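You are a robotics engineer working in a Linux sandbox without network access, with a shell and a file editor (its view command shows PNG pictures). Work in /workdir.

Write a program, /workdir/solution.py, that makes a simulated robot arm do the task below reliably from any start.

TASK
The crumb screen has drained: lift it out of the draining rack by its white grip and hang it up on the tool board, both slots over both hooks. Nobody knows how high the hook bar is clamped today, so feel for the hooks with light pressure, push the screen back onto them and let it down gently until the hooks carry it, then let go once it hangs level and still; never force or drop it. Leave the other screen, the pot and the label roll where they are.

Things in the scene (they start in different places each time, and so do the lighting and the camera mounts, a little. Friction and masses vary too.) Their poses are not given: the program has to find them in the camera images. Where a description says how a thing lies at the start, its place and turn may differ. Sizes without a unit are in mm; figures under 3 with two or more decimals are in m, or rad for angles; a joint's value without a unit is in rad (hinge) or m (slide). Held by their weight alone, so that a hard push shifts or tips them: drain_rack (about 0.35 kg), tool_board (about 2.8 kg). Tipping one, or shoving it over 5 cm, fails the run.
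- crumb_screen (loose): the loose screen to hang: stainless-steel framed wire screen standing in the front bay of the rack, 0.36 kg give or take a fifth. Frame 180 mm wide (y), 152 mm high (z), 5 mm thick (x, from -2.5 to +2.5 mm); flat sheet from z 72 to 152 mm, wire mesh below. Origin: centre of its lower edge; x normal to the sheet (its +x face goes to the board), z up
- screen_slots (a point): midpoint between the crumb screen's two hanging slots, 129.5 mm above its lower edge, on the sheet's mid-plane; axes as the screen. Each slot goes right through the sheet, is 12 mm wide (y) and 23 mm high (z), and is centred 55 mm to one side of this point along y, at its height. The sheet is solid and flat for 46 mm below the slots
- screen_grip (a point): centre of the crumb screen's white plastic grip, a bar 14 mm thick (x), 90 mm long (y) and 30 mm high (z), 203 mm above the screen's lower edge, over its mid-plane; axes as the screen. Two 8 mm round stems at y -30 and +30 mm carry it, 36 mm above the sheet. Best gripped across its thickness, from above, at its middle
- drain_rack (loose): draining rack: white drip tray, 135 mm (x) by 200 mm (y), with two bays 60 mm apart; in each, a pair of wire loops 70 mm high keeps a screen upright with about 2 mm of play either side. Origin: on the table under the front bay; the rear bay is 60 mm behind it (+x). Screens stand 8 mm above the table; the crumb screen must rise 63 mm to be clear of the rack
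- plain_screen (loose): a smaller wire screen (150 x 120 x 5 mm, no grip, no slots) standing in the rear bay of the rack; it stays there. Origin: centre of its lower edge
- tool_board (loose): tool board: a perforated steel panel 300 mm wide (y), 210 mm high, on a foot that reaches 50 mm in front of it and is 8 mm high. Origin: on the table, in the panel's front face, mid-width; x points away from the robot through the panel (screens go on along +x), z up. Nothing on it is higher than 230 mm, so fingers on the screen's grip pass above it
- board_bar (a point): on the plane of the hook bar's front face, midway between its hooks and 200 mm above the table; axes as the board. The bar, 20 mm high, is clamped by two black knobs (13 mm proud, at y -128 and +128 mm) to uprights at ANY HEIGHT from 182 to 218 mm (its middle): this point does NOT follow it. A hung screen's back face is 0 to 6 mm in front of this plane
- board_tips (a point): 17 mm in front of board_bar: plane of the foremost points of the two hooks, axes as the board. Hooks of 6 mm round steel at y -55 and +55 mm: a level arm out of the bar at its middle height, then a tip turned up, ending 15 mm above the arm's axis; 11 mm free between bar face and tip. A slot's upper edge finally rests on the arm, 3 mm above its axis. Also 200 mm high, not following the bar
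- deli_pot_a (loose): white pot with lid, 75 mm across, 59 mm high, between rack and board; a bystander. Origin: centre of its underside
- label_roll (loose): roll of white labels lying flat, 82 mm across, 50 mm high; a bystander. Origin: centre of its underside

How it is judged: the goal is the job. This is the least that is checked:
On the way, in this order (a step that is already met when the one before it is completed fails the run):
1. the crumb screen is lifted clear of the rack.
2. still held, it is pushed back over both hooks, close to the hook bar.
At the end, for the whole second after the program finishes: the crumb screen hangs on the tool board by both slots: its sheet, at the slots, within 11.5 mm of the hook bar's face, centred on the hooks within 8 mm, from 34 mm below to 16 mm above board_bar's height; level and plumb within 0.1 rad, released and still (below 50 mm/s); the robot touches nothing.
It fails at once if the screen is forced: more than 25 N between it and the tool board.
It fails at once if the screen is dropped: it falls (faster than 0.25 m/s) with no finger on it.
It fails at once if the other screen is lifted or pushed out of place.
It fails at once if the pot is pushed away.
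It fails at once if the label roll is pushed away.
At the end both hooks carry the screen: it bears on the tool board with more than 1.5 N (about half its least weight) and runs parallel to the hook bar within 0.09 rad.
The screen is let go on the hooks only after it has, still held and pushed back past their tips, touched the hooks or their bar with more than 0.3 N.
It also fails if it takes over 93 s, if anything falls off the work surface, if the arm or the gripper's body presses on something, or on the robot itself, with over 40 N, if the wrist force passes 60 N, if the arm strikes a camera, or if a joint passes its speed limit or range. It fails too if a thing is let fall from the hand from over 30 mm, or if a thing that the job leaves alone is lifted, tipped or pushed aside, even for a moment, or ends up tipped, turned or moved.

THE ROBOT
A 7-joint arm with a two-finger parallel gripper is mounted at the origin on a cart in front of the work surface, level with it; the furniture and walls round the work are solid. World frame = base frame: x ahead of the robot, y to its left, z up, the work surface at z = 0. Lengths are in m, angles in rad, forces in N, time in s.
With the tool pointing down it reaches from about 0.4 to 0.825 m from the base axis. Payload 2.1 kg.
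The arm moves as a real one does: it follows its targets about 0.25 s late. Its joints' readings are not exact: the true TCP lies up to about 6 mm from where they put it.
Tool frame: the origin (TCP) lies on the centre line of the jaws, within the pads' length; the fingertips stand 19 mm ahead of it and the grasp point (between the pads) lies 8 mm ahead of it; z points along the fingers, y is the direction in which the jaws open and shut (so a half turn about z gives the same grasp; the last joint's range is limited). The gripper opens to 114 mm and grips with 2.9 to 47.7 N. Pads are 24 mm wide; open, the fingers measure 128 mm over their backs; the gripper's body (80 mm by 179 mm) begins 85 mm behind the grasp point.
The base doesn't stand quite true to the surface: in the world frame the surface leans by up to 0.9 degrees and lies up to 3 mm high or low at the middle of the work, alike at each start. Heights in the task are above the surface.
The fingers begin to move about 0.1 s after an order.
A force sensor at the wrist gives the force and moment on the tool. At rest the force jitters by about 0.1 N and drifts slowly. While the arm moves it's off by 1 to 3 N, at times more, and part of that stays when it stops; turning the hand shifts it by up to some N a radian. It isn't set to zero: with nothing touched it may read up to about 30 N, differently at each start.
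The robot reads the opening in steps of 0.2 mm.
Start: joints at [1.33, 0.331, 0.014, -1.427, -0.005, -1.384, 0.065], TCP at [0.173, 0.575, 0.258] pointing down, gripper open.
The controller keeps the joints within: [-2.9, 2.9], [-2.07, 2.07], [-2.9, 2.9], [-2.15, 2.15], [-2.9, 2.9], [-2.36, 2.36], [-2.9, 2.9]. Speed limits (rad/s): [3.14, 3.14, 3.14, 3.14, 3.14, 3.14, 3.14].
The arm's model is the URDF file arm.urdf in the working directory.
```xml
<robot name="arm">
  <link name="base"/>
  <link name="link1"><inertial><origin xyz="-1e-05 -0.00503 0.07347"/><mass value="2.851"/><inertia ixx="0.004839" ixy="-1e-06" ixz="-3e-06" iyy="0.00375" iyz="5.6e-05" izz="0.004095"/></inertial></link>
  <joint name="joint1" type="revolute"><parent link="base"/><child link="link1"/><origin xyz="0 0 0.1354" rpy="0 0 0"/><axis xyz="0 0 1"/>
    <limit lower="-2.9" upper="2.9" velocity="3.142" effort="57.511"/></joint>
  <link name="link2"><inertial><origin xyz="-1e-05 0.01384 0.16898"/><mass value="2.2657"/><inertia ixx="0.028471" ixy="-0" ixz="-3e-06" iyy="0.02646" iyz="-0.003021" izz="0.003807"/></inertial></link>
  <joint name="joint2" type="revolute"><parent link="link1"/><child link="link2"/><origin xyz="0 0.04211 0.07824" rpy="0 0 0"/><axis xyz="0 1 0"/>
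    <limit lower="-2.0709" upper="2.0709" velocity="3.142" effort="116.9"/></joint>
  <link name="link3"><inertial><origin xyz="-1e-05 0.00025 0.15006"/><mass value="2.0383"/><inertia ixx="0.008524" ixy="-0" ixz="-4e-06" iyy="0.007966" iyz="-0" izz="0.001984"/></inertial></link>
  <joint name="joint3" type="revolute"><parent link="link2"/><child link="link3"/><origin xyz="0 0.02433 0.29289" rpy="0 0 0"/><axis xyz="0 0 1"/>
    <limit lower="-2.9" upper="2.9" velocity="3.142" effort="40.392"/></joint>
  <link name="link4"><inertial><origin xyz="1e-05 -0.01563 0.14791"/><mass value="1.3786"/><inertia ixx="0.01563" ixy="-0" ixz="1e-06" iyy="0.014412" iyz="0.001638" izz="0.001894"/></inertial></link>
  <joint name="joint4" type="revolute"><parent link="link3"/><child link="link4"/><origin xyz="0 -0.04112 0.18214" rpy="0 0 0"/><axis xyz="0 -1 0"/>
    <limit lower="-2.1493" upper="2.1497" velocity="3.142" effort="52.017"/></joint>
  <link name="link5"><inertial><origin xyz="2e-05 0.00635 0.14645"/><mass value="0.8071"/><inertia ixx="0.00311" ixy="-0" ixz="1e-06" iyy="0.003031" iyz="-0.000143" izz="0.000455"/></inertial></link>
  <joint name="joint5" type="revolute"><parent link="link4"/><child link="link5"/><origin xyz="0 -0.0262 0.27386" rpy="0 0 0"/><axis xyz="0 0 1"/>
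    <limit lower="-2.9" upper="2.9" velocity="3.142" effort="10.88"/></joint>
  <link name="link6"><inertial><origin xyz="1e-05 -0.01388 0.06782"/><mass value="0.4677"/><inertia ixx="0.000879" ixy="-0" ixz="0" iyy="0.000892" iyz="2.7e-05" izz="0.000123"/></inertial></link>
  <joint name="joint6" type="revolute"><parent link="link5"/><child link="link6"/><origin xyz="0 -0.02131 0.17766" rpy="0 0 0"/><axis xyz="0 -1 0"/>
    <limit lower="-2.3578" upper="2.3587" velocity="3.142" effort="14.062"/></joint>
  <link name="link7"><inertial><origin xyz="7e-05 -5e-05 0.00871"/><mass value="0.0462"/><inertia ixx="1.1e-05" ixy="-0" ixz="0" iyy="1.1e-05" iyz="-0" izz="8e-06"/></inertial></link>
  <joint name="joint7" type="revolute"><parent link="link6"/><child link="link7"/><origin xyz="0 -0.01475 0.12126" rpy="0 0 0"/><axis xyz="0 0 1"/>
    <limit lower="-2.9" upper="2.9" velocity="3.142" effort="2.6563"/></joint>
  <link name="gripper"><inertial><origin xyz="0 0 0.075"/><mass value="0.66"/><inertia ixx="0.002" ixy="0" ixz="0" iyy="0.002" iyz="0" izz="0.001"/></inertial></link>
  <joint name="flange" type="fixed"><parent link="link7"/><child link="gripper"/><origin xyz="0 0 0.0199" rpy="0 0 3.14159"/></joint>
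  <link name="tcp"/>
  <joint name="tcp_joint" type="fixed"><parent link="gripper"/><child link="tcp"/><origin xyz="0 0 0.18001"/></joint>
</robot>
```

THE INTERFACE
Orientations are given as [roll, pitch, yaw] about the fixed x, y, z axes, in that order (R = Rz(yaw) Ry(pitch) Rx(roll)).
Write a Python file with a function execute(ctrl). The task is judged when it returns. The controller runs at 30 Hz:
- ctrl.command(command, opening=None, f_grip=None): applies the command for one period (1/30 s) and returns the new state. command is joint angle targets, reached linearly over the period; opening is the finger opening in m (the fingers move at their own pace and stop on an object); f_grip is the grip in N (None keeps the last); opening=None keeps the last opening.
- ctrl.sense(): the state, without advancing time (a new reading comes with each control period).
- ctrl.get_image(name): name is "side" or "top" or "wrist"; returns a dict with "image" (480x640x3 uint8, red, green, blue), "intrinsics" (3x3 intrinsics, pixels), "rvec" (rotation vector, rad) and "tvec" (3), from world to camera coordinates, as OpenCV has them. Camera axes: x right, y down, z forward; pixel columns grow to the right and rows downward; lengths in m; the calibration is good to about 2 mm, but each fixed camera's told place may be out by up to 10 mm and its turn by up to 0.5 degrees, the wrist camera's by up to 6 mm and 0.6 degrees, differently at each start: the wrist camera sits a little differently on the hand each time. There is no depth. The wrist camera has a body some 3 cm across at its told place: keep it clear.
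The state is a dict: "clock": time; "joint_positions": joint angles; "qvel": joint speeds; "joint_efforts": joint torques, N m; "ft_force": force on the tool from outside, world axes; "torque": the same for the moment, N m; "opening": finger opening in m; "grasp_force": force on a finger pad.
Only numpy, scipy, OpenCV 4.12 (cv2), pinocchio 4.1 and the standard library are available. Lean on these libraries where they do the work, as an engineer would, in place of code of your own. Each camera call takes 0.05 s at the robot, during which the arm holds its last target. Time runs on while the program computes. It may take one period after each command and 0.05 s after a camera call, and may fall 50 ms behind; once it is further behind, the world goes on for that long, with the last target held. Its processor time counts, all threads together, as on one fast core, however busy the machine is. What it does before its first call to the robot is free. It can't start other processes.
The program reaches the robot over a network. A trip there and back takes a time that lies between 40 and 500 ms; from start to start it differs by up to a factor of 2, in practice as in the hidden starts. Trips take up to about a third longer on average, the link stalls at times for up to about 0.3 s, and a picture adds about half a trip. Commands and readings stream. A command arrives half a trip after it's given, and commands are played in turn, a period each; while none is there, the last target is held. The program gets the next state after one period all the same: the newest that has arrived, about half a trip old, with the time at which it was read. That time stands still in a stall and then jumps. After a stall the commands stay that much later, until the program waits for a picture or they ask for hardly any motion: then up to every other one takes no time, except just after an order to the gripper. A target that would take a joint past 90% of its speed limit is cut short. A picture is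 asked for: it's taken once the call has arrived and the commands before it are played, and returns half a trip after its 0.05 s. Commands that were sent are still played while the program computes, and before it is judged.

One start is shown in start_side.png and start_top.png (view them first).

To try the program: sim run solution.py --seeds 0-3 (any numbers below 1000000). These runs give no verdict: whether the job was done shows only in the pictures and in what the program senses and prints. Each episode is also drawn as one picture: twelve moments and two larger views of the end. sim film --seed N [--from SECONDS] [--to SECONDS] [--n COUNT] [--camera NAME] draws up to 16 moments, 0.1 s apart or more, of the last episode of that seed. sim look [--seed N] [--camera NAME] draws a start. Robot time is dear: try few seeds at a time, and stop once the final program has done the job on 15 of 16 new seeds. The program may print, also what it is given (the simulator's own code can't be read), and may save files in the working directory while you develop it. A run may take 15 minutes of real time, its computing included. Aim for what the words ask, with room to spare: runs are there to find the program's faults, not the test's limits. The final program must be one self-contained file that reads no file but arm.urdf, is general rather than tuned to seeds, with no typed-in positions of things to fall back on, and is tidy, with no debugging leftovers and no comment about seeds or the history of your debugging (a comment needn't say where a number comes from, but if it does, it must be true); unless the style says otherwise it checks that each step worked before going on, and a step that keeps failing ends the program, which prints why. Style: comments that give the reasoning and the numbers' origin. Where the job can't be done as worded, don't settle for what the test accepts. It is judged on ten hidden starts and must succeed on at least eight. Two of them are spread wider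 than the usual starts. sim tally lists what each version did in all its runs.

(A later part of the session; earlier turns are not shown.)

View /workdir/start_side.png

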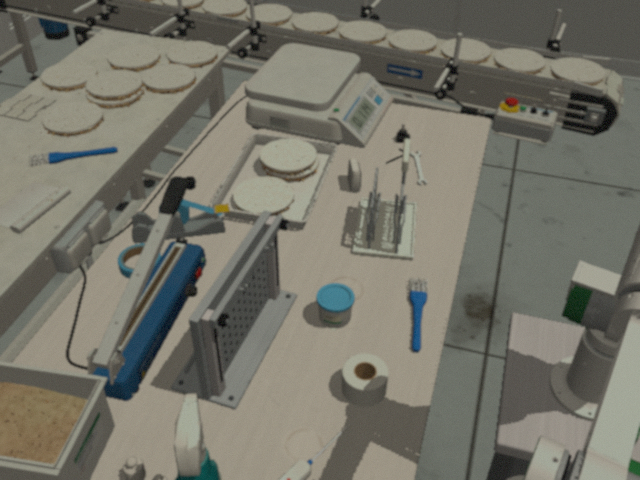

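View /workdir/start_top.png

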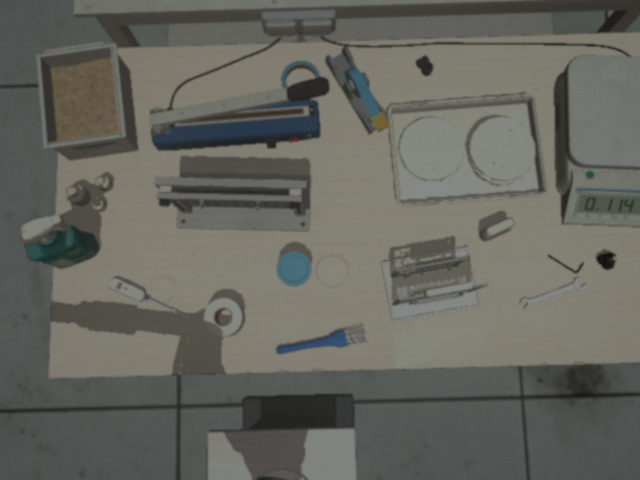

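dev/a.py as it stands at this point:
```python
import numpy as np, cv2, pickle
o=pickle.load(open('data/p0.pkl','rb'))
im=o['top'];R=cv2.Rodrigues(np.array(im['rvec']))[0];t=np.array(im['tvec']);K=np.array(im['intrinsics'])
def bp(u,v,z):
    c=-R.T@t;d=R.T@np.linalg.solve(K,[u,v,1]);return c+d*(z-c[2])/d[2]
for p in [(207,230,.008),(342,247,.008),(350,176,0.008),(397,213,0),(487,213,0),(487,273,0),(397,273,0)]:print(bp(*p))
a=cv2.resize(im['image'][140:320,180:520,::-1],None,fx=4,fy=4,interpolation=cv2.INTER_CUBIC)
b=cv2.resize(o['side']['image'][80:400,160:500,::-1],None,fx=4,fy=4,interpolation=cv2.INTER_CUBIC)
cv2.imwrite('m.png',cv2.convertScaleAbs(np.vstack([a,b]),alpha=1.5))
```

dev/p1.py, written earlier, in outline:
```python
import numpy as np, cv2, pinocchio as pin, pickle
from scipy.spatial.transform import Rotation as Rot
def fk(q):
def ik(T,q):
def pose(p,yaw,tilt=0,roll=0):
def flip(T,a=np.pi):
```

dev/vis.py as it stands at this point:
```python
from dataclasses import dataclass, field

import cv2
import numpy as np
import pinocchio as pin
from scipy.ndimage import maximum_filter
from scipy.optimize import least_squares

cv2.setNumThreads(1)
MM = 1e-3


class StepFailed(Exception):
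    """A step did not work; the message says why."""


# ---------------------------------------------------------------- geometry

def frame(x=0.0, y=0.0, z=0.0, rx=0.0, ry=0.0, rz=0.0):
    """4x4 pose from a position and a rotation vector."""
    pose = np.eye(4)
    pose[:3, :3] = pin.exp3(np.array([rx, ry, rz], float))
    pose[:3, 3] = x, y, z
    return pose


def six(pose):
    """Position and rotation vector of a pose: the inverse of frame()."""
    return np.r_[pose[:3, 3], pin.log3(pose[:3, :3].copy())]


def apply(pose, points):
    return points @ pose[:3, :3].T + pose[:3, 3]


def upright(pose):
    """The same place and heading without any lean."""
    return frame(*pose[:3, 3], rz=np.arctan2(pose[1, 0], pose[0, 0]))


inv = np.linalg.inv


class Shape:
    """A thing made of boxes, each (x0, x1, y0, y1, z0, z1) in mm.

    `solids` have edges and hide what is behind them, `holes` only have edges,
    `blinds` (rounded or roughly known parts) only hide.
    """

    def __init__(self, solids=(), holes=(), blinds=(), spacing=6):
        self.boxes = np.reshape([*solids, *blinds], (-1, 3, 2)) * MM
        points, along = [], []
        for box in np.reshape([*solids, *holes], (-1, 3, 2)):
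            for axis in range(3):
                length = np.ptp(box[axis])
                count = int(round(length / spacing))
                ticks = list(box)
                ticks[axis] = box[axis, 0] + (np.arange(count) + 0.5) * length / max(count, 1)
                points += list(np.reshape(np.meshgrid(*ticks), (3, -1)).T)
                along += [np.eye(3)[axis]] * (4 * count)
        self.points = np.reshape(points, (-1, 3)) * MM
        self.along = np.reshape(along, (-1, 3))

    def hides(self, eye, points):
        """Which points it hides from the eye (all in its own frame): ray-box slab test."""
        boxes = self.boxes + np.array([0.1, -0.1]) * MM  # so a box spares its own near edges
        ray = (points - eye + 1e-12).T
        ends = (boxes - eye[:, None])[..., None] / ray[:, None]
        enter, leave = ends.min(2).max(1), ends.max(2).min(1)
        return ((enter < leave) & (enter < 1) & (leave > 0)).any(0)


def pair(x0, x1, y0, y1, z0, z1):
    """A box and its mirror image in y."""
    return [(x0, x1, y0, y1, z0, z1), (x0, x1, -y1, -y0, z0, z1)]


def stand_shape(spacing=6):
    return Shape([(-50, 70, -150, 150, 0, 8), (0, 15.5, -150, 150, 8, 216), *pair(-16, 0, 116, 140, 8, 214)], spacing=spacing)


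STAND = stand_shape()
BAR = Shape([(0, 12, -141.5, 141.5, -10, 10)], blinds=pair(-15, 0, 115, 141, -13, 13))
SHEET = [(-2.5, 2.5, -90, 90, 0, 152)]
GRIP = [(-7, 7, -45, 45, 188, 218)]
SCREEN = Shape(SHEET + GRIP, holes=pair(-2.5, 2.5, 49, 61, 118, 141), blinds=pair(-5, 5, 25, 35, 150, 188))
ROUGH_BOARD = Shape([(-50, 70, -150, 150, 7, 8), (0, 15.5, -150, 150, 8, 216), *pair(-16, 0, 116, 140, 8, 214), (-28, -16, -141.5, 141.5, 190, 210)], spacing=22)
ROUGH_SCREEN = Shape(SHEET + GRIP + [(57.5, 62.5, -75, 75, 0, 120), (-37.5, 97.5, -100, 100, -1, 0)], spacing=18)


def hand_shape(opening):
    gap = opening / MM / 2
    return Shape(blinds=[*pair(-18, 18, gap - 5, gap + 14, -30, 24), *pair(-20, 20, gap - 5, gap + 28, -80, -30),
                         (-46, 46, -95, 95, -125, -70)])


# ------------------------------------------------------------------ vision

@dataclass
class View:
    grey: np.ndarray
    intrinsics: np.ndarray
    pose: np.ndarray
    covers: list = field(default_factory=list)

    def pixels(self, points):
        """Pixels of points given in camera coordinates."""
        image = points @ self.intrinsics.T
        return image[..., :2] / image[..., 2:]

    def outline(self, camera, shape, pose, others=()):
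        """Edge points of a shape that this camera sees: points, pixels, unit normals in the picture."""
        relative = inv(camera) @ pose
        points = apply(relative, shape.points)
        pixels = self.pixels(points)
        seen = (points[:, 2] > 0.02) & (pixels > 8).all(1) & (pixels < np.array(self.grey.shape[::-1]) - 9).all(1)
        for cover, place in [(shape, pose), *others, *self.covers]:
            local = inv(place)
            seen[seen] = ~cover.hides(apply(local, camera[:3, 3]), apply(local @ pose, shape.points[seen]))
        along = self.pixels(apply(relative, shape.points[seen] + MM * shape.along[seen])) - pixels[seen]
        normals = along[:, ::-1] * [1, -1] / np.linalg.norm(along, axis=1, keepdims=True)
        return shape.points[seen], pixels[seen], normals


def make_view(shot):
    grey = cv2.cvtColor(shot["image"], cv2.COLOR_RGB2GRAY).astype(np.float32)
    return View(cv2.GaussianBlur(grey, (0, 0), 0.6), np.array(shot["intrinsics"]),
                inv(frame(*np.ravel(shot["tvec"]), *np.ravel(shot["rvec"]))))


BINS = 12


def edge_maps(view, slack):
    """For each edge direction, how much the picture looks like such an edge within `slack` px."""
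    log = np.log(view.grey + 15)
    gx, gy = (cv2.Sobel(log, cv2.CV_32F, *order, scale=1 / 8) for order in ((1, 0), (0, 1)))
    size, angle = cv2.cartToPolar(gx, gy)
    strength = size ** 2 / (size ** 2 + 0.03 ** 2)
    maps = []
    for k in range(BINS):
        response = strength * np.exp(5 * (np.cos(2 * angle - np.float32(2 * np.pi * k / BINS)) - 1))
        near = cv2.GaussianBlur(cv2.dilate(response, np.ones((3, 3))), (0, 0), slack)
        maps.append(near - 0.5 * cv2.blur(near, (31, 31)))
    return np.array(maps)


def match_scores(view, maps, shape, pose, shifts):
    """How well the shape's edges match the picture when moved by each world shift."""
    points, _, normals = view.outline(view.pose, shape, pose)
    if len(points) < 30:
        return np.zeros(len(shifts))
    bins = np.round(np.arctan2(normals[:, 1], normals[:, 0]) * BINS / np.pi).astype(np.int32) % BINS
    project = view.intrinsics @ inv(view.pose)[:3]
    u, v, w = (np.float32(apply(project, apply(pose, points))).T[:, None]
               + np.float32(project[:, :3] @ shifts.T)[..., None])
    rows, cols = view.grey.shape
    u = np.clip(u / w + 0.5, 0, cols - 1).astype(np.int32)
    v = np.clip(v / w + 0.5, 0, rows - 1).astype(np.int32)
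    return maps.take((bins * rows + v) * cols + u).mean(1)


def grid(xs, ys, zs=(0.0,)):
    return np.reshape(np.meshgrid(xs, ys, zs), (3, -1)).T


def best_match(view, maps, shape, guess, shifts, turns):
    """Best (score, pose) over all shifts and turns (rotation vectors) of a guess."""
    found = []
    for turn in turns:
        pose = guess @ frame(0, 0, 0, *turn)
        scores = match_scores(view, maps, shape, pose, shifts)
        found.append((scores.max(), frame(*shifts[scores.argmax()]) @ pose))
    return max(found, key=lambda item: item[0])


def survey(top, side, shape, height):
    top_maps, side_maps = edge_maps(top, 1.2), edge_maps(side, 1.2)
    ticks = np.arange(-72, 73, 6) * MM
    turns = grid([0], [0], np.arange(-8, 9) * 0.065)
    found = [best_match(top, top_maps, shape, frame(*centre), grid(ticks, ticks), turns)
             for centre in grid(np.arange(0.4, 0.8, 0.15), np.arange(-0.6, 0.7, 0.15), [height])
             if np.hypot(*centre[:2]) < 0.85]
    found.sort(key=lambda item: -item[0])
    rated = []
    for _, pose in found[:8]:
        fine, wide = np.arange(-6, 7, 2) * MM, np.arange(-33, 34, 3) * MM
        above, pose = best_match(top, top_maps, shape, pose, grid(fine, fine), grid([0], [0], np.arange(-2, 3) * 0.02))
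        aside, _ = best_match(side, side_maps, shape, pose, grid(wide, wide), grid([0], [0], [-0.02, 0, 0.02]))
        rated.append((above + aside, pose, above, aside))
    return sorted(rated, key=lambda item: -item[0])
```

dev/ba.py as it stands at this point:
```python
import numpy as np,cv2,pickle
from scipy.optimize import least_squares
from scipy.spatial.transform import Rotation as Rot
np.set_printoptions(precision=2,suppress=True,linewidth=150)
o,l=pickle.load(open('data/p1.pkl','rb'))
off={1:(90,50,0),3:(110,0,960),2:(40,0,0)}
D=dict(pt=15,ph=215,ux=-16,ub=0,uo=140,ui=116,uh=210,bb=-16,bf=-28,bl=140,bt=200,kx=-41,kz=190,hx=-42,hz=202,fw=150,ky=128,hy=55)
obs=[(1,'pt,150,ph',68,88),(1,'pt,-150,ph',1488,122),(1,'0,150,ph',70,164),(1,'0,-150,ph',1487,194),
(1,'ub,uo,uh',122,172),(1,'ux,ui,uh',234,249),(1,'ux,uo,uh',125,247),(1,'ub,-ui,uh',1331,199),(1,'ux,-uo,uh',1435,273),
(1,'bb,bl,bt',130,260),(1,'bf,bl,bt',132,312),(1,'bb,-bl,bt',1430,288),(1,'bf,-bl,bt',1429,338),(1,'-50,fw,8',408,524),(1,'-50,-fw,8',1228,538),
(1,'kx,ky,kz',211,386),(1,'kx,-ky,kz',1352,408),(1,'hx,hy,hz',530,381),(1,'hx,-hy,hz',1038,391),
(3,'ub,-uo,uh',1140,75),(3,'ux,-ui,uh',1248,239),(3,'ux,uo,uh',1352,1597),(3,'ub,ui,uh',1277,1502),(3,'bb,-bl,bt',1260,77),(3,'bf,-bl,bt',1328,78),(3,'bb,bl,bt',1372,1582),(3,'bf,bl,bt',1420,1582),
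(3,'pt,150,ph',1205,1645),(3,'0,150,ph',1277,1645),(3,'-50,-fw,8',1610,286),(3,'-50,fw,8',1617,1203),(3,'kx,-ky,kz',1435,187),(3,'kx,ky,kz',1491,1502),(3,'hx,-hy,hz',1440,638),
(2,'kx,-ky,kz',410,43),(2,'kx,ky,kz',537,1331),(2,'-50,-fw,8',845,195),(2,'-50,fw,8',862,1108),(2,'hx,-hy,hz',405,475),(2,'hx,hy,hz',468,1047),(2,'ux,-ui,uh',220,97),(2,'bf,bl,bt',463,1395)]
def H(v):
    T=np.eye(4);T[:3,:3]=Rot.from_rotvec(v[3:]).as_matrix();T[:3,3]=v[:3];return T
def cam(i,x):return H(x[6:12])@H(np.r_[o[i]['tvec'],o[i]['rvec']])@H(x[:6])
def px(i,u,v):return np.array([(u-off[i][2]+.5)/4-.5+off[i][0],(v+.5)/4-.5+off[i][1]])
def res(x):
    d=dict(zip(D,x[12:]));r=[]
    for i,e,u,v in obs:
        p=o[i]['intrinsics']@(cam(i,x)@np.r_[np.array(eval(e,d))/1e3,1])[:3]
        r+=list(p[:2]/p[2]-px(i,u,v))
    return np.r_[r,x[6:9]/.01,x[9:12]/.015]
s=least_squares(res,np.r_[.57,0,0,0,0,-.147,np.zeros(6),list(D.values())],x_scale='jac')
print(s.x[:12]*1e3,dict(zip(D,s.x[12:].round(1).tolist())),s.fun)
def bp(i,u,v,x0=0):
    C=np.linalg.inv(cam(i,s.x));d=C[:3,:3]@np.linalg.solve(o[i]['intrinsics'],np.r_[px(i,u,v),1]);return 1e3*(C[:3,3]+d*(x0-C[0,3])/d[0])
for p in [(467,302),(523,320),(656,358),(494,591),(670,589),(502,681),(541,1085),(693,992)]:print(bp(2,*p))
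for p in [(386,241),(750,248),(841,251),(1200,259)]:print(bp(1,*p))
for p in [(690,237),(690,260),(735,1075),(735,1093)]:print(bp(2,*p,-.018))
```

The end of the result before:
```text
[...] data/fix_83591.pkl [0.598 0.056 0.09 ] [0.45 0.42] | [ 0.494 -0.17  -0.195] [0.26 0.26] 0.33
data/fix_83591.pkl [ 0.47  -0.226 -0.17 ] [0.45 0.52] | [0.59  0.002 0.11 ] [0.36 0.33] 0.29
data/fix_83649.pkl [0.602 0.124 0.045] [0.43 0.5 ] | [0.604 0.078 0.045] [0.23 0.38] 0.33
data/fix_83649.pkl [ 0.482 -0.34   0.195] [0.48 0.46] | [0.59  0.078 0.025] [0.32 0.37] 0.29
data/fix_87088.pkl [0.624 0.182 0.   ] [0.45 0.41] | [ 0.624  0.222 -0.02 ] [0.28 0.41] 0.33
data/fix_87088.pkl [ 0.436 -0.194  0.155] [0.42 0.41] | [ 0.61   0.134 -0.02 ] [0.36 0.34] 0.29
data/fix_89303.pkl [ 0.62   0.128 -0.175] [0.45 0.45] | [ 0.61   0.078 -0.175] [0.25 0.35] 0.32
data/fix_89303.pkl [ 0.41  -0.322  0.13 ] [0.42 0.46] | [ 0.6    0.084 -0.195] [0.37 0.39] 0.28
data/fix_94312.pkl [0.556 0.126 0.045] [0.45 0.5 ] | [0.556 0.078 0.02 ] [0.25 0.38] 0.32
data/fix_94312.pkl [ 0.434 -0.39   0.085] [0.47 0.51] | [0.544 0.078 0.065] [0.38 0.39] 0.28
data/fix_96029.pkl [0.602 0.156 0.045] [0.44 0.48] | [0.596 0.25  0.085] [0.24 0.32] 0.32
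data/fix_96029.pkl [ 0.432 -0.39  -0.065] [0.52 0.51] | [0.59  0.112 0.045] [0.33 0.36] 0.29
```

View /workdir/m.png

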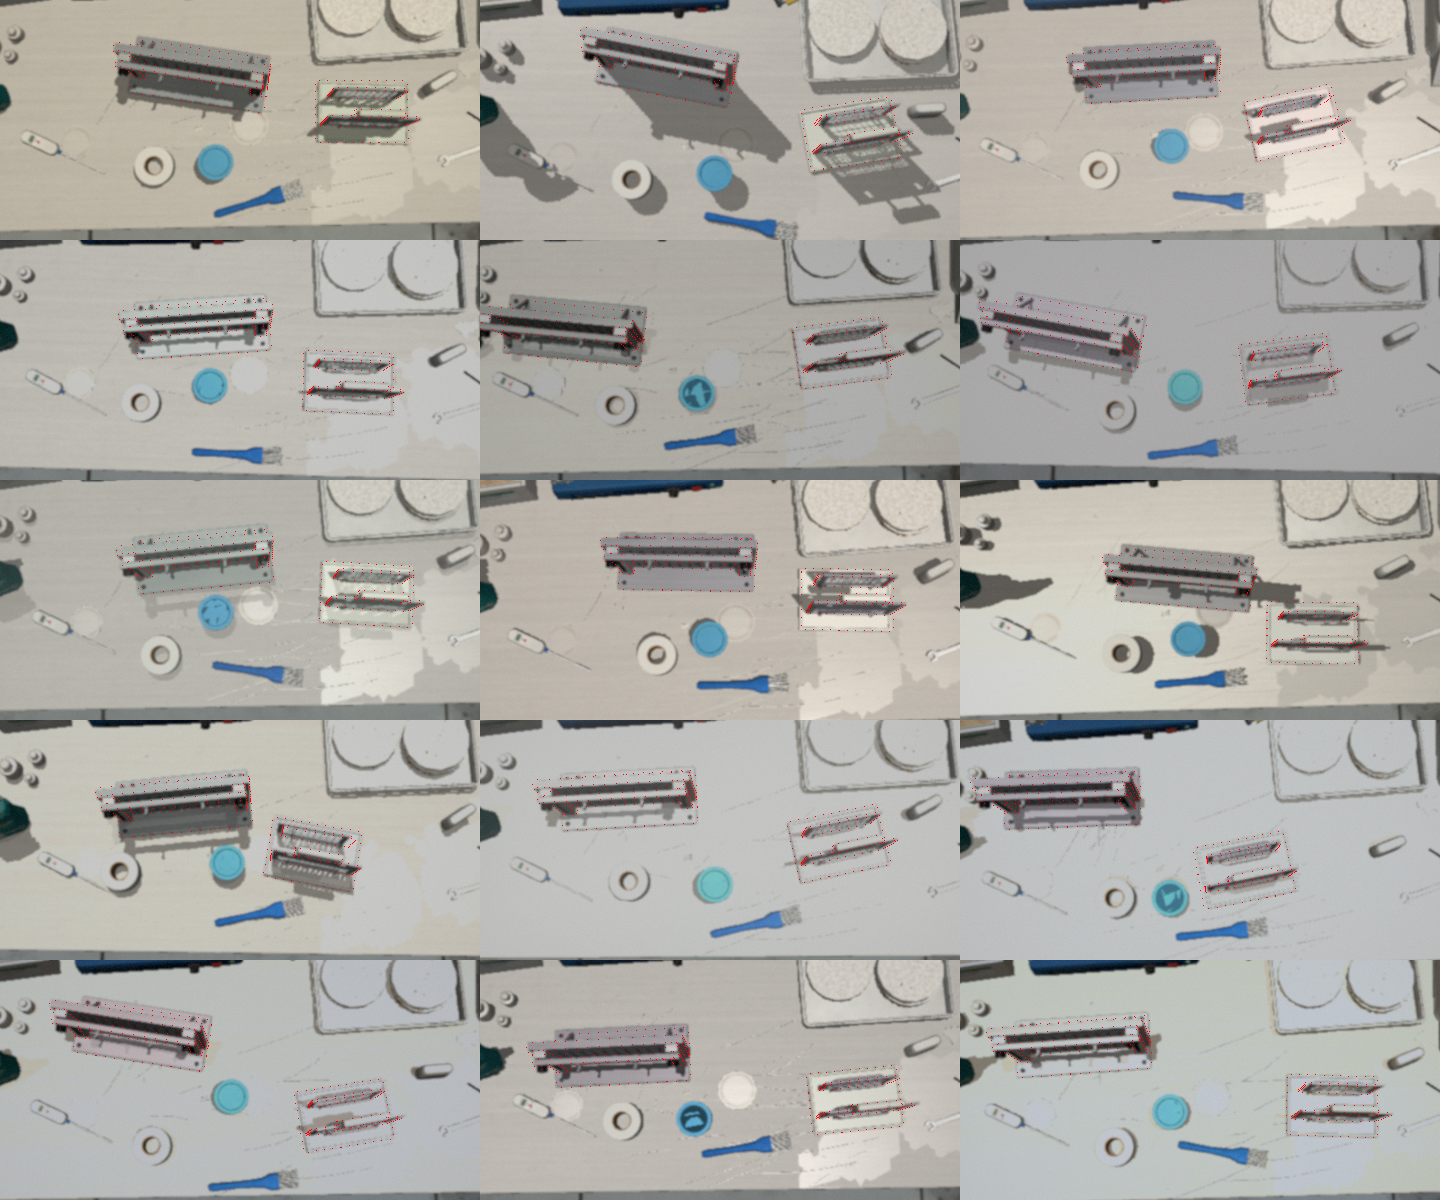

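```bash
cd /workdir; cat > solution.py <<'E'
"""Lift the crumb screen out of its rack and hang it on the tool board's two hooks.

The slots leave only 3 mm to either side of a hook and 5 mm in height, less than the
errors of the cameras and of the arm. So the job is narrowed down in three stages:

1. The fixed cameras find board and rack to a centimetre or two.
2. Box models are fitted to the edges in several wrist pictures, together with the error of
   the camera's mount. A last picture shows the held screen and the board at once.
3. Touch does the rest: lean the sheet on the hook tips, slide down until the slots take
   them, push back to the bar, let down until the hooks bear the weight.

Lengths are in m (box models in mm), angles in rad, forces in N.
"""
from dataclasses import dataclass, field

import cv2
import numpy as np
import pinocchio as pin
from numpy.linalg import inv, norm
from scipy.optimize import least_squares

cv2.setNumThreads(1)  # the time of all threads is charged, so more of them gain nothing

MM = 1e-3
PERIOD = 1 / 30


class StepFailed(Exception):
    """A step did not work; the message says why."""


# ------------------------------------------------------------------ geometry

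def frame(x=0.0, y=0.0, z=0.0, rx=0.0, ry=0.0, rz=0.0):
    """4x4 pose from a position and a rotation vector."""
    pose = np.eye(4)
    pose[:3, :3] = pin.exp3(np.array([rx, ry, rz], float))
    pose[:3, 3] = x, y, z
    return pose


def six(pose):
    """Position and rotation vector of a pose: the inverse of frame()."""
    return np.concatenate([pose[:3, 3], pin.log3(pose[:3, :3].copy())])


def apply(pose, points):
    return points @ pose[:3, :3].T + pose[:3, 3]


def grid(xs=0.0, ys=0.0, zs=0.0):
    """All combinations of the given coordinates, one per row."""
    return np.reshape(np.meshgrid(xs, ys, zs), (3, -1)).T


def span(limit, step):
    """From -limit to +limit in equal steps."""
    return np.linspace(-limit, limit, 2 * round(limit / step) + 1)


class Shape:
    """A thing made of boxes, each (x0, x1, y0, y1, z0, z1) in mm.

    `solids` have edges and hide what is behind them, `holes` only have edges, and
    `blinds` (rounded or roughly known parts) only hide.
    """

    def __init__(self, solids=(), holes=(), blinds=(), spacing=6):
        self.boxes = np.reshape([*solids, *blinds], (-1, 3, 2)) * MM
        points, along = [], []
        for box in np.reshape([*solids, *holes], (-1, 3, 2)):
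            for axis in range(3):
                count = round(np.ptp(box[axis]) / spacing)
                ticks = list(box)
                ticks[axis] = np.linspace(*box[axis], 2 * count + 1)[1::2]
                points += list(grid(*ticks))
                along += [np.eye(3)[axis]] * (4 * count)
        self.points = np.reshape(points, (-1, 3)) * MM
        self.along = np.reshape(along, (-1, 3))

    def hides(self, eye, points):
        """Which points it hides from the eye (all in its own frame), by the slab test."""
        boxes = self.boxes + np.array([0.1, -0.1]) * MM  # shrunk, to spare their own near edges
        rays = (points - eye + 1e-12).T
        ends = (boxes - eye[:, None])[..., None] / rays[:, None]
        enter, leave = ends.min(2).max(1), ends.max(2).min(1)
        return ((enter < leave) & (enter < 1) & (leave > 0)).any(0)


def pair(x0, x1, y0, y1, z0, z1):
    """A box and its mirror image in y."""
    return [(x0, x1, y0, y1, z0, z1), (x0, x1, -y1, -y0, z0, z1)]


# Sizes are the task's where it gives them. The panel's top and thickness, the uprights and
# the bar's length and depth were triangulated from wrist pictures.
PANEL = [(0, 15.5, -150, 150, 8, 216), *pair(-16, 0, 116, 140, 8, 214)]
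FOOT = (-50, 70, -150, 150, 0, 8)
BAR_FACE = -28 * MM
STAND = Shape([FOOT, *PANEL], spacing=8)
BAR = Shape([(0, 12, -141.5, 141.5, -10, 10)],  # origin: on its face, between the hooks' arms
            blinds=pair(-15, 0, 115, 141, -13, 13) + pair(-18, 0, 48, 62, -7, 16))
SHEET, GRIP = (-2.5, 2.5, -90, 90, 0, 152), (-7, 7, -45, 45, 188, 218)
SCREEN = Shape([SHEET], holes=pair(-2.5, 2.5, 49, 61, 118, 141),
               blinds=[GRIP, *pair(-5, 5, 25, 35, 150, 188)], spacing=4)
SCREEN = Shape([SHEET], blinds=[GRIP, *pair(-5, 5, 25, 35, 150, 188)], spacing=3)

# Sparse models for searching. The screen's includes the plain screen and the tray.
ROUGH_BOARD = Shape([FOOT, *PANEL, (-28, -16, -141.5, 141.5, 190, 210)], spacing=22)
ROUGH_STAND = Shape([FOOT, *PANEL], spacing=14)
ROUGH_RACK = Shape([SHEET, GRIP, (57.5, 62.5, -75, 75, 0, 120), (-37.5, 97.5, -100, 100, -1, 0)],
                   spacing=18)
ROUGH_SCREEN = Shape([SHEET, GRIP], spacing=10)


def hand_shape(opening):
    """Fingers and gripper body in the tool frame, some mm oversize for the mount's error."""
    gap = opening / MM / 2
    return Shape(blinds=[*pair(-18, 18, gap - 5, gap + 14, -30, 24),
                         *pair(-20, 20, gap - 5, gap + 28, -80, -30),
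                         (-40, 40, -95, 95, -110, -70)])


# -------------------------------------------------------------------- vision

class Unknown:
    """A pose to estimate, with what is expected of it: a mean and six standard deviations."""

    def __init__(self, pose, shift, turn):
        self.pose = self.expected = pose
        self.spread = np.concatenate([np.broadcast_to(shift, 3), np.broadcast_to(turn, 3)])


class View:
    """One picture and where its camera was."""

    DIRECTIONS = 12

    def __init__(self, shot, mount=None, covers=()):
        grey = cv2.cvtColor(shot["image"], cv2.COLOR_RGB2GRAY).astype(np.float32)
        self.grey = cv2.GaussianBlur(grey, (0, 0), 0.6)
        self.intrinsics = np.array(shot["intrinsics"])
        self.told = inv(frame(*np.ravel(shot["tvec"]), *np.ravel(shot["rvec"])))
        # The arm's error of some mm changes little between nearby views: `slack` is that change.
        self.slack = Unknown(np.eye(4), 0.4 * MM, 0.001)
        self.mount = mount or Unknown(np.eye(4), 0, 0)
        self.covers = list(covers)  # (shape, pose) of things in the way
        self.maps = self._edge_maps()

    @property
    def camera(self):
        return self.told @ self.mount.pose @ self.slack.pose

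    def _edge_maps(self):
        """Per edge direction, how much each neighbourhood looks like such an edge."""
        log = np.log(self.grey + 15)  # relative contrast does not depend on the lighting
        size, angle = cv2.cartToPolar(cv2.Sobel(log, -1, 1, 0, scale=1 / 8),
                                      cv2.Sobel(log, -1, 0, 1, scale=1 / 8))
        strength = size ** 2 / (size ** 2 + 0.03 ** 2)  # saturates: faint edges count as well
        maps = []
        for k in range(self.DIRECTIONS):
            aligned = np.exp(5 * (np.cos(2 * (angle - np.pi * k / self.DIRECTIONS)) - 1))
            near = cv2.GaussianBlur(cv2.dilate(strength * aligned, np.ones((3, 3))), (0, 0), 1.2)
            maps.append(near - 0.5 * cv2.blur(near, (31, 31)))  # clutter earns less
        return np.array(maps)

    def pixels(self, points):
        """Pixels of points given in camera coordinates."""
        image = points @ self.intrinsics.T
        return image[:, :2] / image[:, 2:]

    def outline(self, shape, pose, others=()):
        """The visible edge points of a shape, their pixels and their normals in the picture."""
        camera = self.camera
        relative = inv(camera) @ pose
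        ahead = apply(relative, shape.points)
        pixels = self.pixels(ahead)
        inside = (pixels > 8) & (pixels < np.array(self.grey.shape[::-1]) - 9)
        seen = (ahead[:, 2] > 0) & inside.all(1)
        for cover, place in [(shape, pose), *others, *self.covers]:
            local = inv(place)
            seen[seen] = ~cover.hides(apply(local, camera[:3, 3]),
                                      apply(local @ pose, shape.points[seen]))
        points, pixels = shape.points[seen], pixels[seen]
        along = self.pixels(apply(relative, points + MM * shape.along[seen])) - pixels
        return points, pixels, along[:, ::-1] * [1, -1] / norm(along, axis=1, keepdims=True)

    def scores(self, shape, pose, shifts):
        """How well the shape's edges match the picture (0 to about 0.7) at each world shift."""
        points, _, normals = self.outline(shape, pose)
        if len(points) < 25:
            return np.zeros(len(shifts))
        angles = np.arctan2(normals[:, 1], normals[:, 0])
        directions = np.int32(np.round(angles * self.DIRECTIONS / np.pi)) % self.DIRECTIONS
        project = self.intrinsics @ inv(self.camera)[:3]
        u, v, w = (np.float32(apply(project, apply(pose, points))).T[:, None]
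                   + np.float32(project[:, :3] @ shifts.T)[..., None])
        rows, cols = self.grey.shape
        col = np.int32(np.clip(u / w + 0.5, 0, cols - 1))
        row = np.int32(np.clip(v / w + 0.5, 0, rows - 1))
        return self.maps.take((directions * rows + row) * cols + col).mean(1)

    def edges_near(self, pixels, normals, reach):
        """Search along each normal, `reach` px either way: (found, sub-pixel distance)."""
        steps = span(reach + 1, 0.5)
        profiles = 0
        for aside in (-1, 0, 1):  # three parallel lines, against pixel noise
            centres = pixels + aside * normals[:, ::-1] * [1, -1]
            spots = np.float32(centres[:, None] + steps[:, None] * normals[:, None])
            profiles = profiles + cv2.remap(self.grey, spots, None, cv2.INTER_CUBIC) / 3
        slope = np.abs(profiles[:, 2:] - profiles[:, :-2])
        left, mid, right, steps = slope[:, :-2], slope[:, 1:-1], slope[:, 2:], steps[2:-2]
        peak = (mid >= left) & (mid > right) & (mid > 3)  # grey levels per px
        merit = peak * mid / (mid + 6) * np.exp(-(steps / reach) ** 2)
        best = np.arange(len(pixels)), merit.argmax(1)
        vertex = 0.25 * (right - left) / np.maximum(2 * mid - left - right, 1e-6)
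        return peak[best], (steps + vertex)[best]


def best_match(views, shape, guess, shifts, turns):
    """Best (score, pose) over all world shifts and own-axis turns of a guess."""
    found = []
    for turn in turns:
        pose = guess @ frame(0, 0, 0, *turn)
        scores = np.mean([view.scores(shape, pose, shifts) for view in views], axis=0)
        found.append((scores.max(), frame(*shifts[scores.argmax()]) @ pose))
    return max(found, key=lambda match: match[0])


def survey(top, side, shape, height, allowed=lambda pose: True):
    """Rough pose of a thing, searched for over all the surface that the arm can reach."""
    tile = span(75 * MM, 6 * MM)  # within a tile a thing shows the same edges
    found = [best_match([top], shape, frame(*centre), grid(tile, tile), grid(zs=span(0.6, 0.06)))
             for centre in grid([0.4, 0.55, 0.7], span(0.6, 0.15), height)]
    found = sorted((match for match in found if allowed(match[1])), key=lambda match: -match[0])
    # The side camera picks among the best. The two may disagree by the sum of their errors.
    fine, apart = span(6 * MM, 2 * MM), span(33 * MM, 3 * MM)
    rated = []
    for _, pose in found[:6]:
        above, pose = best_match([top], shape, pose, grid(fine, fine), grid(zs=span(0.04, 0.02)))
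        aside, _ = best_match([side], shape, pose, grid(apart, apart), grid(zs=span(0.02, 0.02)))
        rated.append(((above + aside) / 2, pose))
    return max(rated, key=lambda match: match[0])


@dataclass
class Sighting:
    """A shape in a view. Its pose is the product of the chain of unknowns."""
    view: View
    shape: Shape
    chain: list
    matches: tuple = field(default=(), init=False)

    @property
    def pose(self):
        pose = np.eye(4)
        for link in self.chain:
            pose = pose @ link.pose
        return pose

    def match(self, reach, sightings):
        """Pair model edges with picture edges; returns the share that lies within 1 px."""
        others = [(s.shape, s.pose) for s in sightings if s.view is self.view and s is not self]
        points, pixels, normals = self.view.outline(self.shape, self.pose, others)
        if not len(points):
            raise StepFailed("a thing to be measured is out of the wrist camera's sight")
        found, distance = self.view.edges_near(pixels, normals, reach)
        weights = found / np.sqrt(1 + (3 * distance / reach) ** 4)  # far edges are likely others'
        self.matches = points, pixels + distance[:, None] * normals, normals * weights[:, None]
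        return np.mean(found & (np.abs(distance) < 1))

    def errors(self):
        points, targets, normals = self.matches
        pixels = self.view.pixels(apply(inv(self.view.camera) @ self.pose, points))
        return ((pixels - targets) * normals).sum(1)


def refine(sightings, unknowns, reaches=(4, 3, 2, 2, 1.5)):
    """Fit the unknowns to the edges, in ever narrower searches; returns each sighting's share."""
    def errors(values):
        for unknown, value in zip(unknowns, values.reshape(-1, 6)):
            unknown.pose = unknown.expected @ frame(*value * unknown.spread)
        return np.concatenate([values, *(sighting.errors() for sighting in sightings)])

    values = np.concatenate([six(inv(u.expected) @ u.pose) / u.spread for u in unknowns])
    for reach in reaches:
        for sighting in sightings:
            sighting.match(reach, sightings)
        # With the pairs fixed the problem is nearly linear, so a loose tolerance will do.
        values = values + least_squares(lambda change: errors(values + change), 0 * values,
                                        x_scale=100, max_nfev=2).x
        errors(values)
    return [sighting.match(reaches[-1], sightings) for sighting in sightings]
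E
cat > dev/tf.py <<'E'
import sys,pickle,time;sys.path[:0]=['.','dev']
from solution import *
from p1 import fk
np.set_printoptions(precision=2,suppress=True,linewidth=150)
def draw(S,k=3):
    I=[]
    for v in dict.fromkeys(s.view for s in S):
        im=cv2.cvtColor(cv2.resize(np.uint8(np.clip(v.grey*1.5,0,255)),None,fx=k,fy=k,interpolation=cv2.INTER_CUBIC),cv2.COLOR_GRAY2BGR);A=[]
        for s in S:
            if s.view is v:
                P,T,N=s.matches;px=v.pixels(apply(inv(v.camera)@s.pose,P));A+=list(px)
                for p,t,n in zip(px,T,N):cv2.circle(im,tuple(np.int32((p+.5)*k)),1,(0,255,0) if norm(n)>0 and norm(p-t)<1 else (0,0,255),-1)
        c=(np.min(A,0)+np.max(A,0))/2*k
        I.append(cv2.getRectSubPix(im,(340*k,440*k),tuple(map(float,c))))
    while len(I)%3:I.append(I[0]*0)
    cv2.imwrite('m.png',np.vstack([np.hstack(I[j:j+3]) for j in range(0,len(I),3)]))
if __name__=='__main__':
  o,l=pickle.load(open('data/p1.pkl','rb'))
  t0=time.process_time()
  mount=Unknown(np.eye(4),3.5*MM,.006)
  V=[View(i,mount,[(hand_shape(.114),fk(i['q']))]) for i in o]
  board=Unknown(frame(.584,0,0,rz=-.175),[.02,.02,.005],[.012,.012,.05])
  bar=Unknown(frame(BAR_FACE,0,.2),[.0002,.0001,.02],1e-4)
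  for v in V[:4]:
    w=span(.03,.002)
    sc,p=best_match([v],ROUGH_STAND,board.pose,grid(w,w,span(.012,.004)),grid(zs=span(.045,.015)))
    u=Unknown(p,.01,.012);sh=refine([Sighting(v,STAND,[u])],[u]);print(sc,six(p)*1e3,sh,six(u.pose)*1e3)
    v.slack.pose=inv(v.camera)@board.pose@inv(u.pose)@v.camera
  S=[Sighting(v,STAND,[board]) for v in V[:4]];U=[mount,board]+[v.slack for v in V[:4]]
  print(refine(S,U,(2,2)))
  sc,p=best_match(V[:4],BAR,board.pose@bar.pose,grid(zs=span(.02,.001)),grid());bar.pose=inv(board.pose)@p;print(sc,six(bar.pose)*1e3)
  S+=[Sighting(v,BAR,[board,bar]) for v in V[:4]];U+=[bar]
  print(np.array(refine(S,U,(3,2,1.5))))
  for u in U:print(six(u.pose)*1e3)
  print(time.process_time()-t0)
  sc,p=best_match(V[4:],ROUGH_RACK,frame(.478,-.352,.008,rz=-.025),grid(w,w,span(.012,.004)),grid(zs=span(.04,.02)));print(sc,six(p)*1e3)
  w=span(.008,.001)
  sc,p=best_match(V[4:],ROUGH_SCREEN,p,grid(w,w,span(.004,.002)),grid(0,span(.06,.015),span(.03,.015)));print(sc,six(p)*1e3)
  scr=Unknown(p,.01,[.012,.04,.04]);S2=[Sighting(v,SCREEN,[scr]) for v in V[4:]];U+=[scr]+[v.slack for v in V[4:]]
  print(np.array(refine(S2,U[-4:])),six(scr.pose)*1e3)
  print(np.array(refine(S+S2,U,(2,1.5))))
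  for u in U:print(six(u.pose)*1e3)
  print(time.process_time()-t0)
  draw([s for s in S+S2 if s.view is not V[0]],2)
E
OPENBLAS_NUM_THREADS=1 python3 dev/tf.py
```

View /workdir/m.png

```text
0.53556347 [ 590.   -8.  -12.    0.   -0. -160.] [np.float64(0.7582938388625592)] [ 591.2    -6.74  -12.44   17.33   -6.5  -159.07]
0.47547802 [ 588.    2.   -8.    0.   -0. -175.] [np.float64(0.6272493573264781)] [ 587.83    1.64   -6.56    8.3    -3.61 -167.19]
0.45517644 [ 600.   -4.  -12.    0.   -0. -190.] [np.float64(0.5955414012738853)] [ 600.38   -2.82  -10.21    4.84   -9.82 -178.45]
0.47711298 [ 598.   -2.  -12.    0.   -0. -175.] [np.float64(0.6490566037735849)] [ 599.31   -2.46  -14.5    -0.84   -4.14 -173.38]
[np.float64(0.6889952153110048), np.float64(0.5512820512820513), np.float64(0.546875), np.float64(0.5962962962962963)]
0.5171882 [-28.03  -0.04 197.    -0.     0.     0.  ]
[0.81 0.63 0.54 0.68 0.73 0.7  0.7  0.55]
[ 2.5  -2.53 -0.42  2.9   4.11  3.66]
[ 593.34   -4.3    -8.77   15.93  -10.2  -167.18]
[-0.15  0.05 -0.04 -0.63 -0.58 -0.06]
[ 0.08 -0.32  0.41  1.35  0.03  0.5 ]
[-0.02  0.22 -0.24 -0.42  0.47 -0.22]
[ 0.12  0.02 -0.14 -0.22  0.19 -0.13]
[-27.96  -0.01 196.57   0.     0.    -0.  ]
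0.7096081759999999
0.567916 [ 490. -364.    0.    0.   -0.  -45.]
0.5963095 [ 491.   -364.      2.     -0.34  -15.    -45.  ]
[0.83 0.93 0.92] [ 490.08 -362.08    2.07   17.62   -8.47  -43.65]
[0.84 0.6  0.55 0.67 0.66 0.71 0.7  0.57 0.83 0.93 0.93]
[ 2.37 -2.52 -1.31  2.58  3.89  5.38]
[ 593.2    -4.41   -7.76   16.86  -10.37 -168.37]
[-0.06  0.13  0.04 -0.71 -0.15  0.08]
[ 0.12 -0.27  0.33  1.17  0.14  0.6 ]
[-0.08  0.25 -0.24 -0.47  0.46 -0.33]
[ 0.23  0.11 -0.06 -0.37  0.53 -0.16]
[-27.9   -0.01 196.54   0.     0.    -0.  ]
[ 489.91 -362.1     2.66   18.58   -6.85  -45.24]
[-0.22 -0.03 -0.05 -0.21 -0.57 -0.35]
[ 0.18 -0.03  0.01 -0.1  -0.08 -0.02]
[-0.14 -0.2  -0.05  0.77 -0.22  0.32]
1.0161863420000001
```

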